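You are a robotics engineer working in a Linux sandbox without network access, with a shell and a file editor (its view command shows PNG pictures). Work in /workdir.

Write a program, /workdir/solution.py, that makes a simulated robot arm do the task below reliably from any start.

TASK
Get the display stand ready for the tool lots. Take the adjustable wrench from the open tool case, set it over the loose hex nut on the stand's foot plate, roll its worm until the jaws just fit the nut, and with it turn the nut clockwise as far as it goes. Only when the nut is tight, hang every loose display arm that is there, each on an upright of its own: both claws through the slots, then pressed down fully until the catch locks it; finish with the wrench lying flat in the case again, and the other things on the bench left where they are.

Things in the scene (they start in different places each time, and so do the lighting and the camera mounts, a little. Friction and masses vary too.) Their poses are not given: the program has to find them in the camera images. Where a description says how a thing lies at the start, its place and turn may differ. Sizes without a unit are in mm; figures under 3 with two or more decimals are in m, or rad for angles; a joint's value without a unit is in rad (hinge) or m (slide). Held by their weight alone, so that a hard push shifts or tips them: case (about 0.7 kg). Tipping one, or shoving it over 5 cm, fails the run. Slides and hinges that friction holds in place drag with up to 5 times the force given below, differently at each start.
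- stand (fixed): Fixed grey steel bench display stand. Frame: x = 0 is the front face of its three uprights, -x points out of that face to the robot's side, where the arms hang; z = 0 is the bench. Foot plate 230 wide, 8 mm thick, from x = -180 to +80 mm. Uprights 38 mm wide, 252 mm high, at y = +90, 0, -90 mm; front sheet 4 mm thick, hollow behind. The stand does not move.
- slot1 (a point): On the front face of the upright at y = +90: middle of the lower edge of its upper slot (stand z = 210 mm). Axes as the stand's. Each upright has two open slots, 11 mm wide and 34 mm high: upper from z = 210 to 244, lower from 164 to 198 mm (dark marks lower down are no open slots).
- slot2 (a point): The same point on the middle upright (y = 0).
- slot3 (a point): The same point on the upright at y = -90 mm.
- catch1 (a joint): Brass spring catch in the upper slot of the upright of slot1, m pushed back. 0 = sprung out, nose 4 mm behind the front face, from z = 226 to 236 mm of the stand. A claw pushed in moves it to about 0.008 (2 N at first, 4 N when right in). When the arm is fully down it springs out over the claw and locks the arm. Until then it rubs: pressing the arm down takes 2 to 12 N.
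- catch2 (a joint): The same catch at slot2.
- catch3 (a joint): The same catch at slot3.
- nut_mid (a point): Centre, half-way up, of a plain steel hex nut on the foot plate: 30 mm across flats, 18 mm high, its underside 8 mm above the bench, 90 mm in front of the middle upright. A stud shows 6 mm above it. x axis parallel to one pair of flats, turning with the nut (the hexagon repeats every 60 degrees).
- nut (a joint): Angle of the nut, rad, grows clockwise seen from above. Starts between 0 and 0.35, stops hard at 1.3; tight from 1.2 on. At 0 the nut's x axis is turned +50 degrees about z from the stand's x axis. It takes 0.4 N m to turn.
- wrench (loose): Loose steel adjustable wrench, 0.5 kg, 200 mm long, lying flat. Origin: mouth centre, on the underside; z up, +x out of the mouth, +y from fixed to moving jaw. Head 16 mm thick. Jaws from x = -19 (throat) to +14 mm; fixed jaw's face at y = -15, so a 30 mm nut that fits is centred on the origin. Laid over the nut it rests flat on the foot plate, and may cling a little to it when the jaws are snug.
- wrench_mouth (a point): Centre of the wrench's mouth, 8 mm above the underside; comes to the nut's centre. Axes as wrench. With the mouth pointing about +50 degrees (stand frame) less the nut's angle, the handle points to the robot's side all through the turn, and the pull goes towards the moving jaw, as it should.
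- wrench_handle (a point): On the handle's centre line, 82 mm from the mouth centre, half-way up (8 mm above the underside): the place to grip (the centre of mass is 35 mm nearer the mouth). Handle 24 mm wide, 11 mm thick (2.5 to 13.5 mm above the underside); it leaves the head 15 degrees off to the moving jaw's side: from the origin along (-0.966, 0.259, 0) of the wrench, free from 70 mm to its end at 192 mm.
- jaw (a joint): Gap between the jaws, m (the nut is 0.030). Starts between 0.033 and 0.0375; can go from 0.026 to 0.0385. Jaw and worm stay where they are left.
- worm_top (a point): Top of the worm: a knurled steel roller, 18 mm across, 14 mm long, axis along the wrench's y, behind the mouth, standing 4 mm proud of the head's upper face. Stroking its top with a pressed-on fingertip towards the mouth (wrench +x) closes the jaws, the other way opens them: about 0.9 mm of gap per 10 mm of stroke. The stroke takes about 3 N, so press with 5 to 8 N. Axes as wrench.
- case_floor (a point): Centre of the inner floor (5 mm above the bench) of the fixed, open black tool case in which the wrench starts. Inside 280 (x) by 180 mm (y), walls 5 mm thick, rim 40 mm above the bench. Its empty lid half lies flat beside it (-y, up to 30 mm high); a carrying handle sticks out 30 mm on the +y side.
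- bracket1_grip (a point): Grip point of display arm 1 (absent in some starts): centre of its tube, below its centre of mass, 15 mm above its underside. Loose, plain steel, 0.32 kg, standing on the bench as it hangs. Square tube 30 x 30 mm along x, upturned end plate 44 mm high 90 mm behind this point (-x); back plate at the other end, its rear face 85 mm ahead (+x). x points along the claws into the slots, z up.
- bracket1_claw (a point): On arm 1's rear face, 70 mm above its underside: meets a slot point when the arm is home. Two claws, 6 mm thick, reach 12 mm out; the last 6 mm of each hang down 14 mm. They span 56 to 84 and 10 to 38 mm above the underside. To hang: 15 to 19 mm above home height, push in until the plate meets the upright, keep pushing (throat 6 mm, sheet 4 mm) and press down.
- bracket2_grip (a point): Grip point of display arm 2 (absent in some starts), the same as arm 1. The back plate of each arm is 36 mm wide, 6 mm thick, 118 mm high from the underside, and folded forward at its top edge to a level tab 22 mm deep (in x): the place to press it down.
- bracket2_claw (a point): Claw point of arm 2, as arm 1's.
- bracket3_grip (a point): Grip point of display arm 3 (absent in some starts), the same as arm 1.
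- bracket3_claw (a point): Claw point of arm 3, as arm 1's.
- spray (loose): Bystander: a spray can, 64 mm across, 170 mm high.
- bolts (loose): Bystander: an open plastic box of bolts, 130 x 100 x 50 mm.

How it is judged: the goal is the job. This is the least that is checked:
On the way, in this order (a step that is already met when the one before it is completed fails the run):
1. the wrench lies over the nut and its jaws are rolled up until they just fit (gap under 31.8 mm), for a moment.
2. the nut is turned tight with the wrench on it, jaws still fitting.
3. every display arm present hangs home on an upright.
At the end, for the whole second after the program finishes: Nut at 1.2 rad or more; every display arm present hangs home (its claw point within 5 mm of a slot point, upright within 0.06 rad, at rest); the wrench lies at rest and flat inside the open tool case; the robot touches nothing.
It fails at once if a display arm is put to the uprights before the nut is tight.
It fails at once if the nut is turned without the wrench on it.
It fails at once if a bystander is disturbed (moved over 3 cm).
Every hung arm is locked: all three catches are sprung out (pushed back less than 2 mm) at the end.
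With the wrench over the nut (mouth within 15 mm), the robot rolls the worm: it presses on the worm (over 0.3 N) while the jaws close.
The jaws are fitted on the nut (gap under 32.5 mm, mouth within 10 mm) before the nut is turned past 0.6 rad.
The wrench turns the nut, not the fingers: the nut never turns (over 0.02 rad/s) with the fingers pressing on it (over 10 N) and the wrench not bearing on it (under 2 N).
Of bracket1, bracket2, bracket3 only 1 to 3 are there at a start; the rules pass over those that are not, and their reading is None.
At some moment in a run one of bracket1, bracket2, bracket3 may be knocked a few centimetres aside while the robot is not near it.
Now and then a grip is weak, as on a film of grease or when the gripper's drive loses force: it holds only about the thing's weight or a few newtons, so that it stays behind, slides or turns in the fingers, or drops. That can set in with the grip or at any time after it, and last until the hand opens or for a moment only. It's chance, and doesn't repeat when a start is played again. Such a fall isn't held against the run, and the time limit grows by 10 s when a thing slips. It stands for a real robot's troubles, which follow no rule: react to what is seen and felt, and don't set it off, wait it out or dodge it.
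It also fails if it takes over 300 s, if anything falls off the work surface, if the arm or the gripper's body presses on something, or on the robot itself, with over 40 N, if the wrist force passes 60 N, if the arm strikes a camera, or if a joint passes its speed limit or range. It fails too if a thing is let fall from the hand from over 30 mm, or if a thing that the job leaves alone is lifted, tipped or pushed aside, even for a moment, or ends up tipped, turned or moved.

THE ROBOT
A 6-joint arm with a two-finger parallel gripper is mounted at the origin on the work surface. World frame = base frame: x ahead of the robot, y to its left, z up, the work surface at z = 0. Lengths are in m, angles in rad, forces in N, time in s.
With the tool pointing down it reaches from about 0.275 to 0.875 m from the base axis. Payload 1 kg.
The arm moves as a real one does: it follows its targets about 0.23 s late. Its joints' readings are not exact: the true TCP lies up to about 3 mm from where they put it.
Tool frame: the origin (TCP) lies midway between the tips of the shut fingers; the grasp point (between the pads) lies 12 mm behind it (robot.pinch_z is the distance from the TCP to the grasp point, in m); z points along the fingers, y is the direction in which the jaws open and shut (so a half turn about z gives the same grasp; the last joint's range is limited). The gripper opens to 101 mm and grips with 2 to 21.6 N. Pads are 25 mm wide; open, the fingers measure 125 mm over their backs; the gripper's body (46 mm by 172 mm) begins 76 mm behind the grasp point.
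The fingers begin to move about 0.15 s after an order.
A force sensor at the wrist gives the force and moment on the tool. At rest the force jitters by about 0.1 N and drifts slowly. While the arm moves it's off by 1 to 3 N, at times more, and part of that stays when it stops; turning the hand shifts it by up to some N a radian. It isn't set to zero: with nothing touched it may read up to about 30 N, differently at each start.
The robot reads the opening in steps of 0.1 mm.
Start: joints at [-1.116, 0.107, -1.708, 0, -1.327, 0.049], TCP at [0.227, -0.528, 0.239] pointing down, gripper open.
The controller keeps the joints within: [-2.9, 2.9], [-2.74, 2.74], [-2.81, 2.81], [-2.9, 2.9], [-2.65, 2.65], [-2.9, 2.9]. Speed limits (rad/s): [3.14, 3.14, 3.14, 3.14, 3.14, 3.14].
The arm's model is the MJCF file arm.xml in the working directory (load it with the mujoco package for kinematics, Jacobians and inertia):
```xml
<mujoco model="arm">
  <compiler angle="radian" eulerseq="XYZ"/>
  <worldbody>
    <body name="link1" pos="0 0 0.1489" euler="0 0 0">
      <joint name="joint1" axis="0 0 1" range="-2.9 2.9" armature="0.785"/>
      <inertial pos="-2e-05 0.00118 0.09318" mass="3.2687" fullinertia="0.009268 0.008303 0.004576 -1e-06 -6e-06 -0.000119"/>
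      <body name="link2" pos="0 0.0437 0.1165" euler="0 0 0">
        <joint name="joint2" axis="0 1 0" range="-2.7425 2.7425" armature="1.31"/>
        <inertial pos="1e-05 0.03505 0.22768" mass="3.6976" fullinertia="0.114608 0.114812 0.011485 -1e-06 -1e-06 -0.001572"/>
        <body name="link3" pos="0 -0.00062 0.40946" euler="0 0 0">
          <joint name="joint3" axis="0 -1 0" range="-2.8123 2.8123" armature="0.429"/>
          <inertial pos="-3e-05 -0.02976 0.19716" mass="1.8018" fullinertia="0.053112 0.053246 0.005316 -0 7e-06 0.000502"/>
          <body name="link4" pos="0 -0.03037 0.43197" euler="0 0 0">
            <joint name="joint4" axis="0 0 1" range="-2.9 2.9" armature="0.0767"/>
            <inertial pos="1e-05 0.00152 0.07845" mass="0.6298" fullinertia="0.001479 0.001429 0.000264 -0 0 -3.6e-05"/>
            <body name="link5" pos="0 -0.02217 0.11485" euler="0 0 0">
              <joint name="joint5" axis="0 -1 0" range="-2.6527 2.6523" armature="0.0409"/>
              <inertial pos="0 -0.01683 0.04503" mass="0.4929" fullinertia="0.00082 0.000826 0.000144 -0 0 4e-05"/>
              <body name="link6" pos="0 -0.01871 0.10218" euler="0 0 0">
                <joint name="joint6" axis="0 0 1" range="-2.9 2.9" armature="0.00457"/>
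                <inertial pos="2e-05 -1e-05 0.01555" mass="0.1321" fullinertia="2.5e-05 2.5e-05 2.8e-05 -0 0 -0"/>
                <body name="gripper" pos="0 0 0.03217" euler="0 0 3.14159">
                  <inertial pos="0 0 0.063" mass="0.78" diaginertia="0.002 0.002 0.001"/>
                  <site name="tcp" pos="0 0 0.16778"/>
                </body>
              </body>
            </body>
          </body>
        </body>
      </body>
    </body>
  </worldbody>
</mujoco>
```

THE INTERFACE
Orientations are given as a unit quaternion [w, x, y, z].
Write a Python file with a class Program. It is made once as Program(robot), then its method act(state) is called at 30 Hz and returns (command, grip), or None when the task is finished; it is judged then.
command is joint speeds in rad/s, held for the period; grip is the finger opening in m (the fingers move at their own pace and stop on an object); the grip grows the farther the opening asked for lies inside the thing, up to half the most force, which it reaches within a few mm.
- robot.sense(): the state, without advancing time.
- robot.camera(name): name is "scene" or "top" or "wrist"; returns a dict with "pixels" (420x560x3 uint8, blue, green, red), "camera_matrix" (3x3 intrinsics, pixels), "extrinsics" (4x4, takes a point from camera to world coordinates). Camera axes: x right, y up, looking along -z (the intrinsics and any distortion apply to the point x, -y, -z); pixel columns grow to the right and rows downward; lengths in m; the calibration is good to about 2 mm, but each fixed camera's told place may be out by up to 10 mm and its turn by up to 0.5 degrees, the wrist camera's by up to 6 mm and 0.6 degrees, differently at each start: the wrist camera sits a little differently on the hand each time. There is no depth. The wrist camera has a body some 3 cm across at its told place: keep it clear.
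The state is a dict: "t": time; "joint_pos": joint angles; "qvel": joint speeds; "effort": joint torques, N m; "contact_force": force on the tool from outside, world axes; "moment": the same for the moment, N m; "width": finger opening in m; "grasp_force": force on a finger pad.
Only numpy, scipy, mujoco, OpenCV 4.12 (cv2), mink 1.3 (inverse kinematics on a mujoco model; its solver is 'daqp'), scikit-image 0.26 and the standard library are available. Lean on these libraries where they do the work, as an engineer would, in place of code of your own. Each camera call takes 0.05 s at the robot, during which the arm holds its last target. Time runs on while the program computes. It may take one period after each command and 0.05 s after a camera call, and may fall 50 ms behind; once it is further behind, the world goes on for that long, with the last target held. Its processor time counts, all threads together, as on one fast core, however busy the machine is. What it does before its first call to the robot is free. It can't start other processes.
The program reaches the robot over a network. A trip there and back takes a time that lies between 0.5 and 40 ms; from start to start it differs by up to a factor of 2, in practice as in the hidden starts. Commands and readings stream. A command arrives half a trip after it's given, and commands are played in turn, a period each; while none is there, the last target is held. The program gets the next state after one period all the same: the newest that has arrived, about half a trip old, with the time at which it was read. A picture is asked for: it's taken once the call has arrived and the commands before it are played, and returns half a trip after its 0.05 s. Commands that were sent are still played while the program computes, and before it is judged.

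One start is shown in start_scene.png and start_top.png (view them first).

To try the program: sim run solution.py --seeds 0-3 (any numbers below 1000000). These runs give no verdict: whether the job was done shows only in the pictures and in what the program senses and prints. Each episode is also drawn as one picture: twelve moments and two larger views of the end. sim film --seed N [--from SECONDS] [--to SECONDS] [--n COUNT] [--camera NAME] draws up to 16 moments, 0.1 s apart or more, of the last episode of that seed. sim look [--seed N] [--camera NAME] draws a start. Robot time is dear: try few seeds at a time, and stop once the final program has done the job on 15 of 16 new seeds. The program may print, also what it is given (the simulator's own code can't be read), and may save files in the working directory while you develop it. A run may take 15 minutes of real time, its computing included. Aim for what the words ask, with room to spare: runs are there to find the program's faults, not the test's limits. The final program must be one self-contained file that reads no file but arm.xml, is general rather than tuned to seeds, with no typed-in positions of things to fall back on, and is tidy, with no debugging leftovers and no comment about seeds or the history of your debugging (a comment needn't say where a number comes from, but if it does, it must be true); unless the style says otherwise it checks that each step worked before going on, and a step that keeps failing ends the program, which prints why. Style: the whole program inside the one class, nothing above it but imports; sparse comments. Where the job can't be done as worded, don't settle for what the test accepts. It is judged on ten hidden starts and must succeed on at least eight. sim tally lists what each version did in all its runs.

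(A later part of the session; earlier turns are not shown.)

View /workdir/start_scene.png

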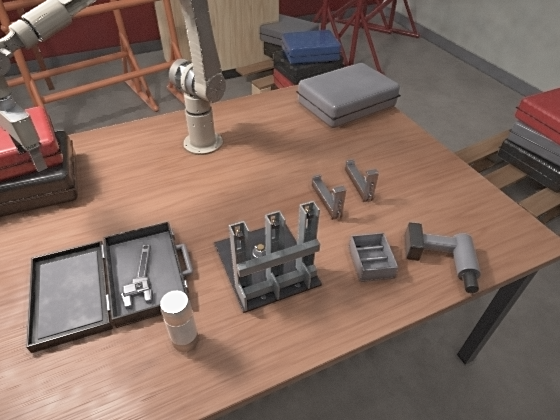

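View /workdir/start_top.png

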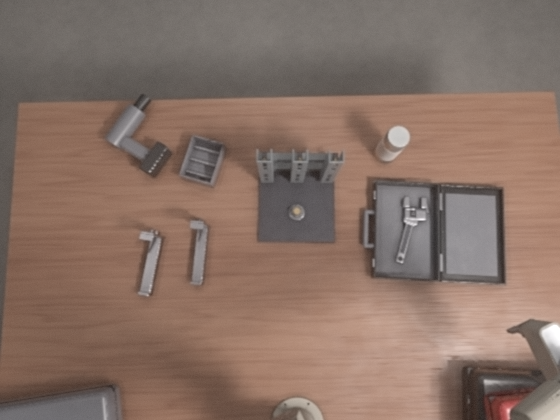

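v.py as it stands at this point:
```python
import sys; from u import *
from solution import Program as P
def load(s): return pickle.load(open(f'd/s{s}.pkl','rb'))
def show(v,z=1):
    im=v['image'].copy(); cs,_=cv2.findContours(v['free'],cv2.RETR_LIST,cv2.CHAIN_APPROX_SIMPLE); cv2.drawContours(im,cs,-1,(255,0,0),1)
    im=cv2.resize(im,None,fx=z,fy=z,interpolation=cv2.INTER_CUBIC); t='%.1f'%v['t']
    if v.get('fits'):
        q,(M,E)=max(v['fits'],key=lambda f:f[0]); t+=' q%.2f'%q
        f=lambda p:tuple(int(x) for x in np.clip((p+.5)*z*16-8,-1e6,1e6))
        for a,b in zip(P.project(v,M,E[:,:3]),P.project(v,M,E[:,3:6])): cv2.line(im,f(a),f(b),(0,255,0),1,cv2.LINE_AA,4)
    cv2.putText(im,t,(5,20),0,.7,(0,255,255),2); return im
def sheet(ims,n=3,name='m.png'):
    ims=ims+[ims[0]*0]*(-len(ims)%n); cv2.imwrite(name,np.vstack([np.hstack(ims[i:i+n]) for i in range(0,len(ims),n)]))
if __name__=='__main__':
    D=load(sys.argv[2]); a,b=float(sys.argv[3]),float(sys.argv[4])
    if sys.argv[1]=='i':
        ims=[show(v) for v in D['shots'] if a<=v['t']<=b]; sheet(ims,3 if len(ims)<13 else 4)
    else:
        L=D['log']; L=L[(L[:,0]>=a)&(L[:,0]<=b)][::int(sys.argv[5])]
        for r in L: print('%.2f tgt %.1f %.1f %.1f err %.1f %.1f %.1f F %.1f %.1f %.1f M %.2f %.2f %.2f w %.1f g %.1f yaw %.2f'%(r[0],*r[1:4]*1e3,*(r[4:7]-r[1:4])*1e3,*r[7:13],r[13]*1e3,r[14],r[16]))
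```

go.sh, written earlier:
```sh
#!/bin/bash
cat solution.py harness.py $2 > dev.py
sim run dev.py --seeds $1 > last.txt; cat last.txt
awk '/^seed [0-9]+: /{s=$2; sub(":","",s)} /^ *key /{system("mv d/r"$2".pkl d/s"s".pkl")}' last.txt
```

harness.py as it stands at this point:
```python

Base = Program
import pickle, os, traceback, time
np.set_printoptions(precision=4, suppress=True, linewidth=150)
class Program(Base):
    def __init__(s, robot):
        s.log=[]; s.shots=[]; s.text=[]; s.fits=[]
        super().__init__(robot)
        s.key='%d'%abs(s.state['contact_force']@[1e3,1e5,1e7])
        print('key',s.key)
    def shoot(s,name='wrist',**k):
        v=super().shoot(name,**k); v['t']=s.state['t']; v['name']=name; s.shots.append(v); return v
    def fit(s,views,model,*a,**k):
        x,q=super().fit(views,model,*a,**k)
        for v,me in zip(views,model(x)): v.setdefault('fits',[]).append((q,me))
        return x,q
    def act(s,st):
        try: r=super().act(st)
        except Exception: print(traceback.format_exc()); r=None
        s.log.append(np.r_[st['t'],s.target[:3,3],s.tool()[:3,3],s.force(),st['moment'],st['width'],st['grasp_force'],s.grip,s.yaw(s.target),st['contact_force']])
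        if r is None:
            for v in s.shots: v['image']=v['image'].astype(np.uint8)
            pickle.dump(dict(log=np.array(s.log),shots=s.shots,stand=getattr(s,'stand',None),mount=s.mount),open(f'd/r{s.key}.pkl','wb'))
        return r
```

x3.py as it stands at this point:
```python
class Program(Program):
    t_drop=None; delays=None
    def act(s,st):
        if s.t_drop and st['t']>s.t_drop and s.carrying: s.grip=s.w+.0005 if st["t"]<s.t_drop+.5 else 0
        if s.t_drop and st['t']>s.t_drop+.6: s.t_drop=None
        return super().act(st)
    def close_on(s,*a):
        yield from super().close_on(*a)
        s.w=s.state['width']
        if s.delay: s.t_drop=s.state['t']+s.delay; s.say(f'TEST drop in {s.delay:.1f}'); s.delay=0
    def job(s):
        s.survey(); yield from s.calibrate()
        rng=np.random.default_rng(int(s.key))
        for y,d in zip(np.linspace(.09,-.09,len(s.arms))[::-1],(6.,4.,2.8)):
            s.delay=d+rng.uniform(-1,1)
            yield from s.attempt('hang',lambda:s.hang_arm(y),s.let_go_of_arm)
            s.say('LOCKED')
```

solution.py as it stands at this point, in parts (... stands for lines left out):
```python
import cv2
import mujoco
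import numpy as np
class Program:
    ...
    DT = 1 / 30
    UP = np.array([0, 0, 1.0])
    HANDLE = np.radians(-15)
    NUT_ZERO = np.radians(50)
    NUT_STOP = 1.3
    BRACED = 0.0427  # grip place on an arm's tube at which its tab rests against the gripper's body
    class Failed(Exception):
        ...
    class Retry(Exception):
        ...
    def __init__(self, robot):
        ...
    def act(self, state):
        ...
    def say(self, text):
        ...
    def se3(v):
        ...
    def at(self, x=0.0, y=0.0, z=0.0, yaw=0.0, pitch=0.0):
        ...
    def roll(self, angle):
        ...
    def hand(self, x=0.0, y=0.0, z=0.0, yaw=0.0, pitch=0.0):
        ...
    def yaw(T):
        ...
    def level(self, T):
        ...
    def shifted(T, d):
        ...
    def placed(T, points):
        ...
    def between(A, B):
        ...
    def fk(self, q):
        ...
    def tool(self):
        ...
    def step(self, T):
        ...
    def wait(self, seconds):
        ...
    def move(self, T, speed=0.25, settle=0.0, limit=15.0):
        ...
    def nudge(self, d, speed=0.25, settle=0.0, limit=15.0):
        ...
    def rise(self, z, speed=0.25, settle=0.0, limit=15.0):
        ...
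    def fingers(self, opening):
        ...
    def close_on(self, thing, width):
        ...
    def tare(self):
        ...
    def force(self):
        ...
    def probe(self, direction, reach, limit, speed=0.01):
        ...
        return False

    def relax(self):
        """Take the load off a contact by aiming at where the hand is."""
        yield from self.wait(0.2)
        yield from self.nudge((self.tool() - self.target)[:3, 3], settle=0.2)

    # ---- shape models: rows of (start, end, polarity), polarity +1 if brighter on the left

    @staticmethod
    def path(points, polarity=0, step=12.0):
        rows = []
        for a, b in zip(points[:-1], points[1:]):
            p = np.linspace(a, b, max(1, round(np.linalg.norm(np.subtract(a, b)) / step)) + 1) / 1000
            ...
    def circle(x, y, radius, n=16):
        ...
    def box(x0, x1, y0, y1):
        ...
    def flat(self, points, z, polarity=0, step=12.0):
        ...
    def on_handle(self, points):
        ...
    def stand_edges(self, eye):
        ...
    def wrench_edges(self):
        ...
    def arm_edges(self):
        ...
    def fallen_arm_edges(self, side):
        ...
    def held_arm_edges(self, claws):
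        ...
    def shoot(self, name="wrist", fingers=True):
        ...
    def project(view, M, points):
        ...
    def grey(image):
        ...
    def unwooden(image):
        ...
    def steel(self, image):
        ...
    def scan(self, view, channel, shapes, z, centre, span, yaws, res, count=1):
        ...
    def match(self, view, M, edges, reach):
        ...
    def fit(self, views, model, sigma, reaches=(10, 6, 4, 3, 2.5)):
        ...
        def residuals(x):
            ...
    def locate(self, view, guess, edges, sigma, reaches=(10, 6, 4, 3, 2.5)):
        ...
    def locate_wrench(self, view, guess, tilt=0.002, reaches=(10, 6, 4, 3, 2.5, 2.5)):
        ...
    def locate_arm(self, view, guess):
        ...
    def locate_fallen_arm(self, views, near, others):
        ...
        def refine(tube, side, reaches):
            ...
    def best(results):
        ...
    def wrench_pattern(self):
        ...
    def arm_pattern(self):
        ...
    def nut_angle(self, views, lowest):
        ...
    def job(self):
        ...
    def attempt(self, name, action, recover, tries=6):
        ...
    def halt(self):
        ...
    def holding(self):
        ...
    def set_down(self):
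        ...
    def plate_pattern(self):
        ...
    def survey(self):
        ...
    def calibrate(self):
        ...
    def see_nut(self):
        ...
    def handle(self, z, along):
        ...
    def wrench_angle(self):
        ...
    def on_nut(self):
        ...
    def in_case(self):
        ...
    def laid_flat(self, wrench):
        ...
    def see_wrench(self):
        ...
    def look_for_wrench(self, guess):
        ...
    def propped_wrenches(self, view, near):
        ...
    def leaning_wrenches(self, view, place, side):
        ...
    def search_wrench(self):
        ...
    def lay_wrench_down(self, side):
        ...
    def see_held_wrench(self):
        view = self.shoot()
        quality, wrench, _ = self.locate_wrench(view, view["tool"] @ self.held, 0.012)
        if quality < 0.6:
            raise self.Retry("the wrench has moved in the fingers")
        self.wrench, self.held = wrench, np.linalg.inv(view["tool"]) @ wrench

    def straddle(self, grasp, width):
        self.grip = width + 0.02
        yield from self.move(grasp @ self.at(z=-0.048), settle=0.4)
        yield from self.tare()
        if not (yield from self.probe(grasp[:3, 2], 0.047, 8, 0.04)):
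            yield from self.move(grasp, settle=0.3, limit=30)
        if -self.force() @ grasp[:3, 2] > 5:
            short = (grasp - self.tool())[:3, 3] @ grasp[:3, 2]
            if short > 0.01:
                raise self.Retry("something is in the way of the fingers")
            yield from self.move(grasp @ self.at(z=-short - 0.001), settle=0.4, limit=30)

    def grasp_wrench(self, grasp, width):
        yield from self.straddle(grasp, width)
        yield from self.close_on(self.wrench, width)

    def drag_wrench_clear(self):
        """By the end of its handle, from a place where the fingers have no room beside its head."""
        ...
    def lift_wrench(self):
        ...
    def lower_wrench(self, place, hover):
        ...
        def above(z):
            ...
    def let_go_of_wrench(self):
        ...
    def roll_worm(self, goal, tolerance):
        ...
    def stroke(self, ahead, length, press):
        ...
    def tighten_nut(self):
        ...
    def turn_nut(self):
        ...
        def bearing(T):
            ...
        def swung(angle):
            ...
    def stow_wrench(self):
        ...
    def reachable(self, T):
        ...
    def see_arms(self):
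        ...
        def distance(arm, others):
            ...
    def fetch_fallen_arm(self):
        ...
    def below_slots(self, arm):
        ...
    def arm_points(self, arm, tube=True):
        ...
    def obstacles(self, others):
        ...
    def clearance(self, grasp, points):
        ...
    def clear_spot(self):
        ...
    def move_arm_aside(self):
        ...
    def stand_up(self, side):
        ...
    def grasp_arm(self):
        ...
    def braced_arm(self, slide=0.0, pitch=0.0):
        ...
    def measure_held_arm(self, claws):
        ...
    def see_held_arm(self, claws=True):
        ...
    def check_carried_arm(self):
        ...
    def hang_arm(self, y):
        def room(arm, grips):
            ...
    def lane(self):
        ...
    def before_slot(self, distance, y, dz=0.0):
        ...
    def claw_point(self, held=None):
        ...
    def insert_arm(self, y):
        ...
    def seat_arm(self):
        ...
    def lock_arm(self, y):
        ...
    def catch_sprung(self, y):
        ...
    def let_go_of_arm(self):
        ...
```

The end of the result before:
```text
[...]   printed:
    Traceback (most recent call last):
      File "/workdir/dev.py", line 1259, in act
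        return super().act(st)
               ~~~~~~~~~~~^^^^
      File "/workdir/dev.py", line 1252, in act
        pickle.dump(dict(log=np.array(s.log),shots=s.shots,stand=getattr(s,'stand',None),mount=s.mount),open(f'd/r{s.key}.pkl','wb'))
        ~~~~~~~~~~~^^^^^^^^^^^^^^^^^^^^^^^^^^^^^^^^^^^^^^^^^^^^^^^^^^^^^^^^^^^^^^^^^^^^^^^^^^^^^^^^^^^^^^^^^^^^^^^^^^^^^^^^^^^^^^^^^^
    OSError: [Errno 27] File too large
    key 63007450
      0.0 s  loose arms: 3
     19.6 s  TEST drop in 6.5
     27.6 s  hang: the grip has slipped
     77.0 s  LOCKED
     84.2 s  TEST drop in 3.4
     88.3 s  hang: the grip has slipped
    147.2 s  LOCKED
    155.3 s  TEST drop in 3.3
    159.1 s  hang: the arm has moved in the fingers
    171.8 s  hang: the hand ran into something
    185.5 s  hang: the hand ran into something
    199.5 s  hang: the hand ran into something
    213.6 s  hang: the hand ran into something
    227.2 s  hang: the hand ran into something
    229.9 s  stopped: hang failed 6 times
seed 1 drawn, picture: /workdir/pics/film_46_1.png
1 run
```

```bash
cd /workdir && rm -f d/r*.pkl; sim film --seed 1 --from 168.5 --to 172.5 --n 8 --camera wrist; sim film --seed 1 --from 156 --to 172 --n 12
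```

View /workdir/pics/film_46_1.png

```text
picture: /workdir/pics/part_7_1.png
picture: /workdir/pics/part_8_1.png
```

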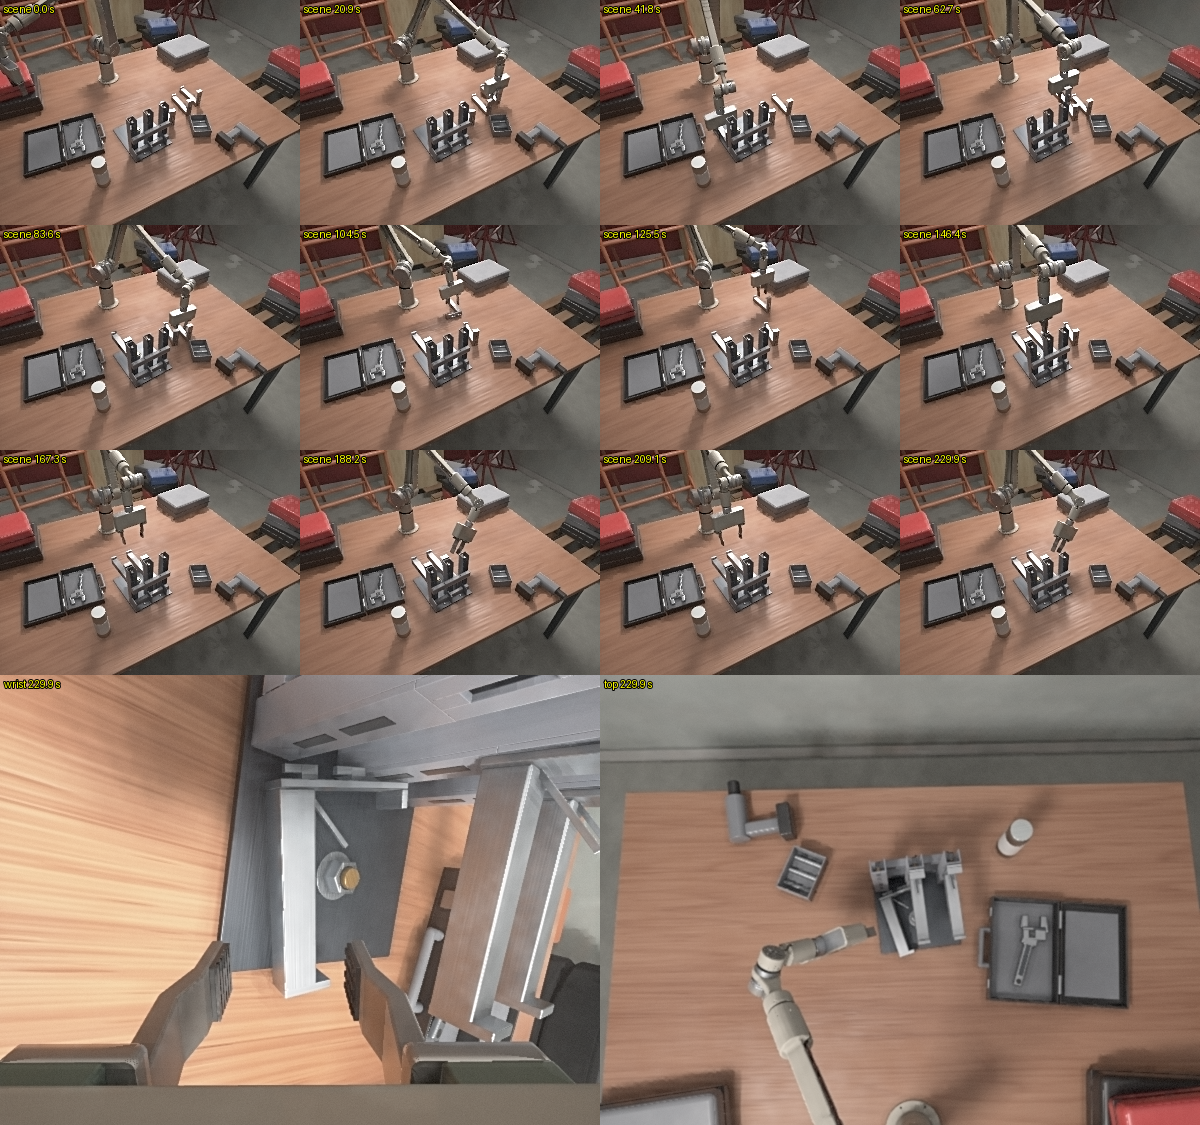

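View /workdir/pics/part_7_1.png

```bash
cd /workdir && sim film --seed 1 --from 170.5 --to 172 --n 4 --camera top; grep -n "def move_arm_aside" -A45 solution.py
```

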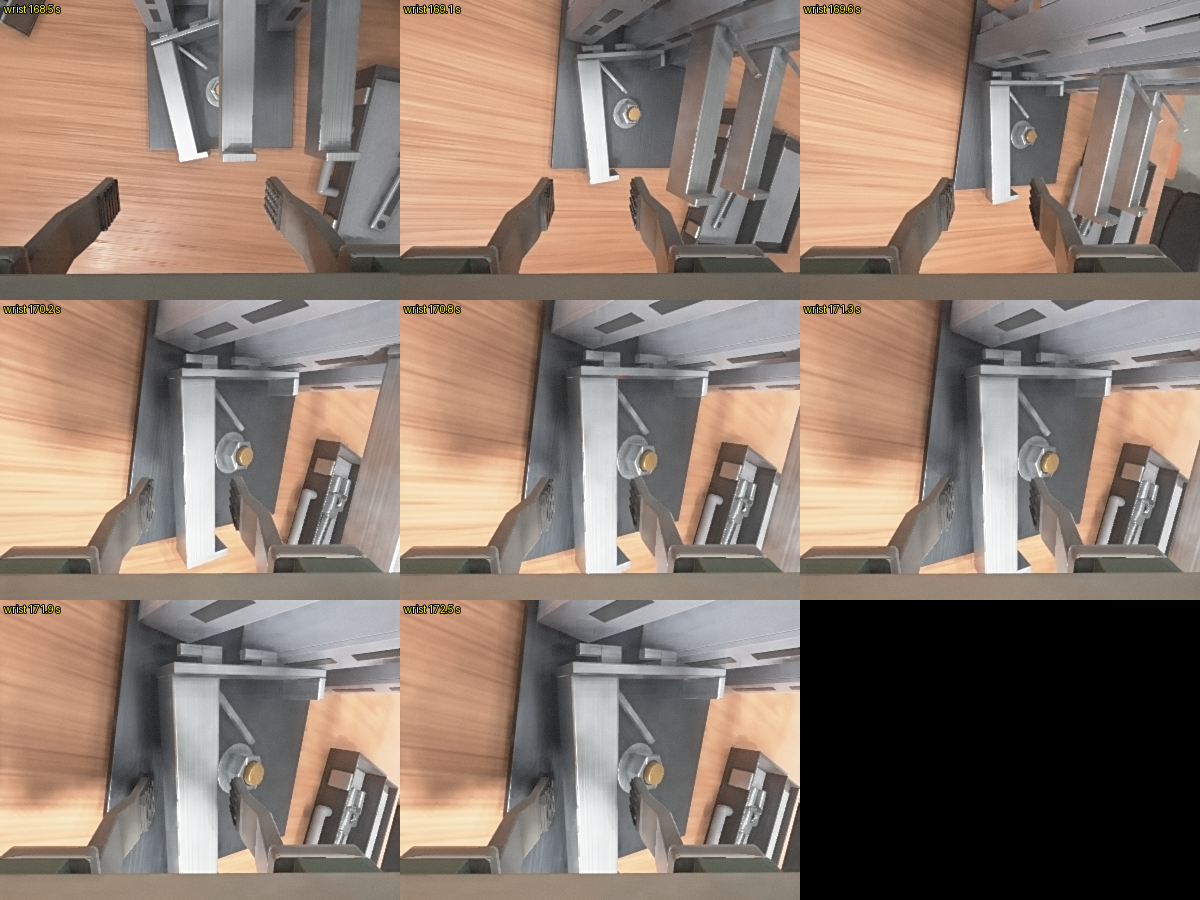

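```text
picture: /workdir/pics/part_9_1.png
979:    def move_arm_aside(self):
980-        """Take the first arm by its centre of mass, however it lies, and stand it on a clear spot."""
981-        arm = self.arms[0]
982-        if arm[2, 2] < -0.6 or abs(self.yaw(arm)) > 2.0:
983-            raise self.Failed("an arm has fallen upside down or end for end")
984-        side = 0 if arm[2, 2] > abs(arm[2, 1]) else int(np.sign(arm[2, 1]))
985-        from_tube = self.roll(side * np.pi / 2) @ self.at(z=-0.015)
986-        tube = arm @ np.linalg.inv(from_tube)
987-        points = np.vstack([self.obstacles(self.arms[1:]), self.arm_points(arm, False)])
988-        options = []
989-        for x in (0, -0.015, -0.03):
990-            for roll in (0, 0.15, -0.15, 0.3, -0.3, 0.42, -0.42):
991-                for pitch in (0, -0.3):
992-                    grip = self.at(x, pitch=pitch) @ self.hand(z=-0.007)
993-                    grasp = tube @ self.roll(roll) @ grip
994-                    room = self.clearance(grasp, points)
995-                    merit = min(room, 0.012) + 0.05 * x - 0.006 * abs(roll) + 0.002 * pitch
996-                    options.append((merit, room, roll, grip, grasp))
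997-        _, room, roll, grip, grasp = self.best(options)
998-        if room < -0.004:
999-            raise self.Failed("an arm lies where the hand cannot get at it")
1000-        self.grip = 0.052
1001-        yield from self.rise(0.2)
1002-        yield from self.move(grasp @ self.at(z=-0.2))
1003-        yield from self.move(grasp @ self.at(z=-0.04), 0.15, 0.4)
1004-        yield from self.tare()
1005-        yield from self.move(grasp, 0.04, 0.4, 10)
1006-        yield from self.close_on(self.tool() @ np.linalg.inv(grip) @ from_tube, 0.034)
1007-        self.hold = 0.034
1008-        yield from self.move(grasp @ self.at(z=-max(0.068 - tube[2, 3], 0.025)), 0.05, 0.3)
1009-        # Gripped aslant, the tube stays a little askew between the pads, which shows in the opening.
1010-        askew = -np.sign(roll) * max(self.state["width"] - 0.03, 0) / 0.017
1011-        self.held = np.linalg.inv(grip) @ self.roll(askew) @ from_tube
1012-        spot = self.clear_spot()
1013-        yield from self.move(self.reachable(self.shifted(self.target, [min(spot[0, 3] - grasp[0, 3], 0), 0, 0])), 0.15)
1014-        rest = spot @ self.at(z=0.018 if side else 0.015) @ from_tube
1015-        for z in (0.055, 0.012):
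1016-            yield from self.move(self.shifted(rest, z * self.UP) @ np.linalg.inv(self.held), 0.15)
1017-        yield from self.set_down()
1018-        self.arms[0] = rest
1019-        yield from self.rise(0.14)
1020-        if side:
1021-            yield from self.stand_up(side)
1022-
1023-    def stand_up(self, side):
1024-        """Pinch the edge of a lying arm's back plate and roll the arm upright about its lower edge."""
```

```bash
cd /workdir && python - <<'E'
s=open('solution.py').read()
def r(a,b):
    global s
    assert s.count(a)==1,a
    s=s.replace(a,b)
r('''        yield from self.move(grasp @ self.at(z=-0.04), 0.15, 0.4)
        yield from self.tare()
        yield from self.move(grasp, 0.04, 0.4, 10)
''','''        yield from self.move(grasp @ self.at(z=-0.05), 0.15)
        yield from self.straddle(grasp, 0.032)
''')
a=s.index("    def straddle(self"); b=s.index("    def grasp_wrench(self")
body=s[a:b].replace('''width):
''','''width):
        """Bring the open fingers round a thing, as deep as they go.""" 
'''.replace('""" \n','"""\n'),1)
s=s[:a]+s[b:]
r("    # ---- shape models",body+"    # ---- shape models")
open('solution.py','w').write(s)
E
sed -i "s/for v in s.shots: v\['image'\]=v\['image'\].astype(np.uint8)/s.shots=s.shots[-60:]\n            for v in s.shots: v['image']=v['image'].astype(np.uint8)/" harness.py; ./go.sh 1 x3.py
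```

```text
seed 1: ran (220.13 s, 4.79 s of it while the program computed)
  peaks (forces smoothed over 0.04 s; joint_speed as a share of its limit): {'wrist_N': 23.21, 'joint_speed': 0.7}
  printed:
    key 63007450
      0.0 s  loose arms: 3
     19.5 s  TEST drop in 6.5
     27.5 s  hang: the grip has slipped
     89.0 s  LOCKED
     96.7 s  TEST drop in 3.4
    100.8 s  hang: the grip has slipped
    137.8 s  hang: the arm is not where it was
    197.1 s  LOCKED
    205.3 s  TEST drop in 3.3
    209.1 s  hang: the arm has moved in the fingers
    216.9 s  stopped: an arm lies where the hand cannot get at it
seed 1 drawn, picture: /workdir/pics/film_47_1.png
1 run
```

```bash
cd /workdir && python - <<'E'
from v import *
S=load(1)['shots']
print([round(v['t']) for v in S])
sheet([show(v) for v in S if 105<v['t']<150 or v['t']>211][-16:],4)
E
```

View /workdir/m.png

```text
[0, 4, 5, 7, 8, 10, 14, 16, 19, 20, 26, 31, 33, 33, 35, 36, 37, 66, 70, 71, 77, 82, 89, 92, 105, 106, 108, 109, 110, 112, 113, 138, 142, 143, 145, 146, 148, 149, 150, 175, 179, 180, 185, 190, 197, 200, 201, 205, 206, 209, 213, 213, 214, 216, 217]
```

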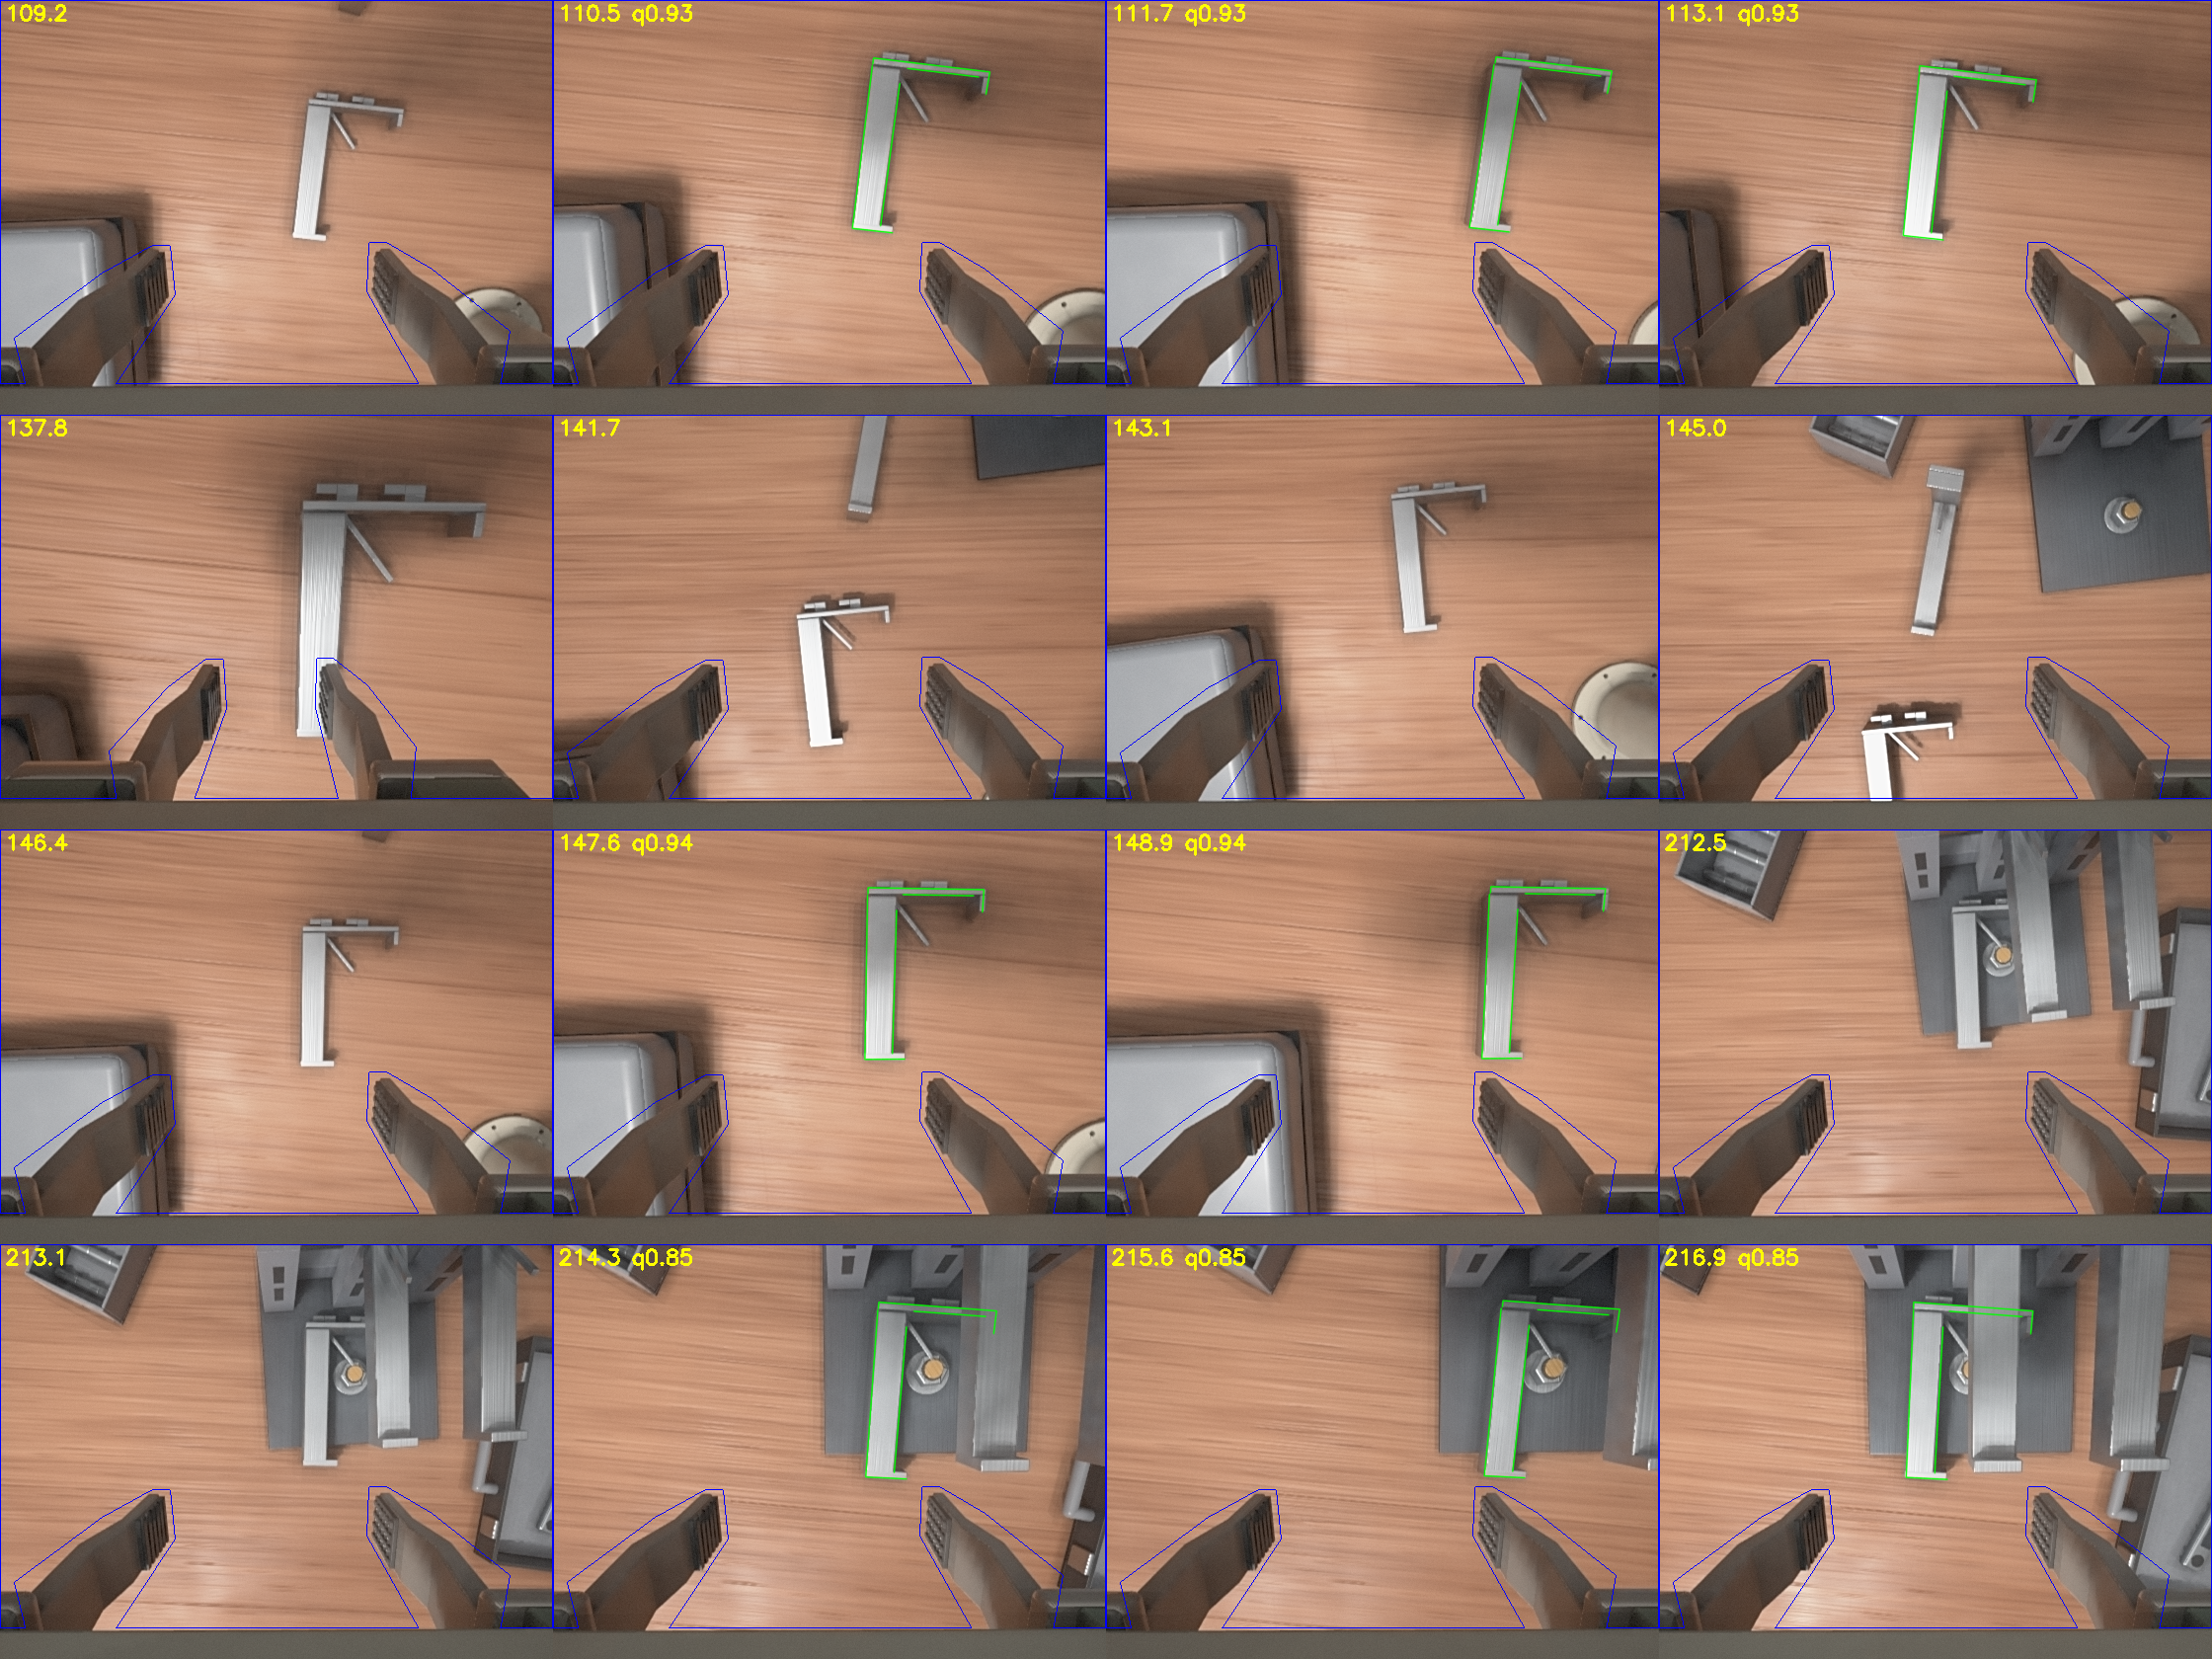

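```bash
cd /workdir && cat > t11.py <<'E'
from v import *
p=P.__new__(P); p.stand=p.at(.65); p.case=p.at(.5,-.36); p.hung=[p.stand@p.at(-.085,y,.14) for y in (-.09,0)]
for side in (1,0):
  for y in (.07,.042,.02,0):
    ft=p.roll(side*np.pi/2)@p.at(z=-.015); tube=p.stand@p.at(-.115,y,.025); arm=tube@ft
    pts=np.vstack([p.obstacles([]),p.arm_points(arm,False)])
    print(side,y,[(pi,round(1e3*max(p.clearance(tube@p.at(x,pitch=pi)@p.hand(z=-.007),pts) for x in (0,-.015,-.03))),
      round(1e3*max(p.clearance(tube@p.roll(r)@p.at(x,pitch=pi)@p.hand(z=-.007),pts) for x in (0,-.015,-.03) for r in (0,.15,-.15,.3,-.3,.42,-.42)))) for pi in (0,-.3,-.45,-.6,-.75)])
E
python t11.py
```

```text
1 0.07 [(0, -22, 11), (-0.3, -18, 11), (-0.45, 0, 11), (-0.6, 17, 17), (-0.75, 33, 33)]
1 0.042 [(0, -22, -13), (-0.3, -18, -14), (-0.45, 0, 0), (-0.6, 9, 12), (-0.75, 9, 26)]
1 0.02 [(0, -22, -22), (-0.3, -18, -18), (-0.45, -13, -3), (-0.6, -13, 8), (-0.75, -3, 23)]
1 0 [(0, -22, -22), (-0.3, -18, -18), (-0.45, -3, -3), (-0.6, -3, 8), (-0.75, -3, 21)]
0 0.07 [(0, -22, 11), (-0.3, -18, 11), (-0.45, 0, 11), (-0.6, 17, 17), (-0.75, 33, 33)]
0 0.042 [(0, -22, -13), (-0.3, -18, -14), (-0.45, 0, 0), (-0.6, 9, 12), (-0.75, 9, 26)]
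0 0.02 [(0, -22, -22), (-0.3, -18, -18), (-0.45, -13, -3), (-0.6, -13, 8), (-0.75, -3, 23)]
0 0 [(0, -22, -22), (-0.3, -18, -18), (-0.45, -3, -3), (-0.6, -3, 8), (-0.75, -3, 21)]
```

```bash
cd /workdir && sed -i 's/for pitch in (0, -0.3):/for pitch in (0, -0.3, -0.6):/; s/- 0.006 \* abs(roll) + 0.002 \* pitch/- 0.006 * abs(roll) - 0.007 * pitch ** 2/' solution.py && sed 's/(6.,4.,2.8)/(0,0,4.)/; s/s.delay=d+rng.uniform(-1,1)/s.delay=d and (3.3 if s.key=="63007450" else 4.2)/' x3.py > x7.py && ./go.sh 1,101 x7.py
```

```text
seed 1: ran (122.05 s, 1.42 s of it while the program computed)
  peaks (forces smoothed over 0.04 s; joint_speed as a share of its limit): {'wrist_N': 23.53, 'joint_speed': 0.69}
  printed:
    key 63007450
      0.0 s  loose arms: 3
     38.2 s  LOCKED
     63.8 s  LOCKED
     71.8 s  TEST drop in 3.3
     75.6 s  hang: the arm has moved in the fingers
    120.7 s  LOCKED
seed 101: ran (124.92 s, 1.96 s of it while the program computed)
  peaks (forces smoothed over 0.04 s; joint_speed as a share of its limit): {'wrist_N': 23.98, 'joint_speed': 0.69}
  printed:
    key 69845957
      0.0 s  loose arms: 3
     40.4 s  LOCKED
     65.6 s  LOCKED
     74.2 s  TEST drop in 4.2
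     78.6 s  hang: the arm has moved in the fingers
    123.5 s  LOCKED
seed 1 drawn, picture: /workdir/pics/film_49_1.png
seed 101 drawn, picture: /workdir/pics/film_49_101.png
2 run
```

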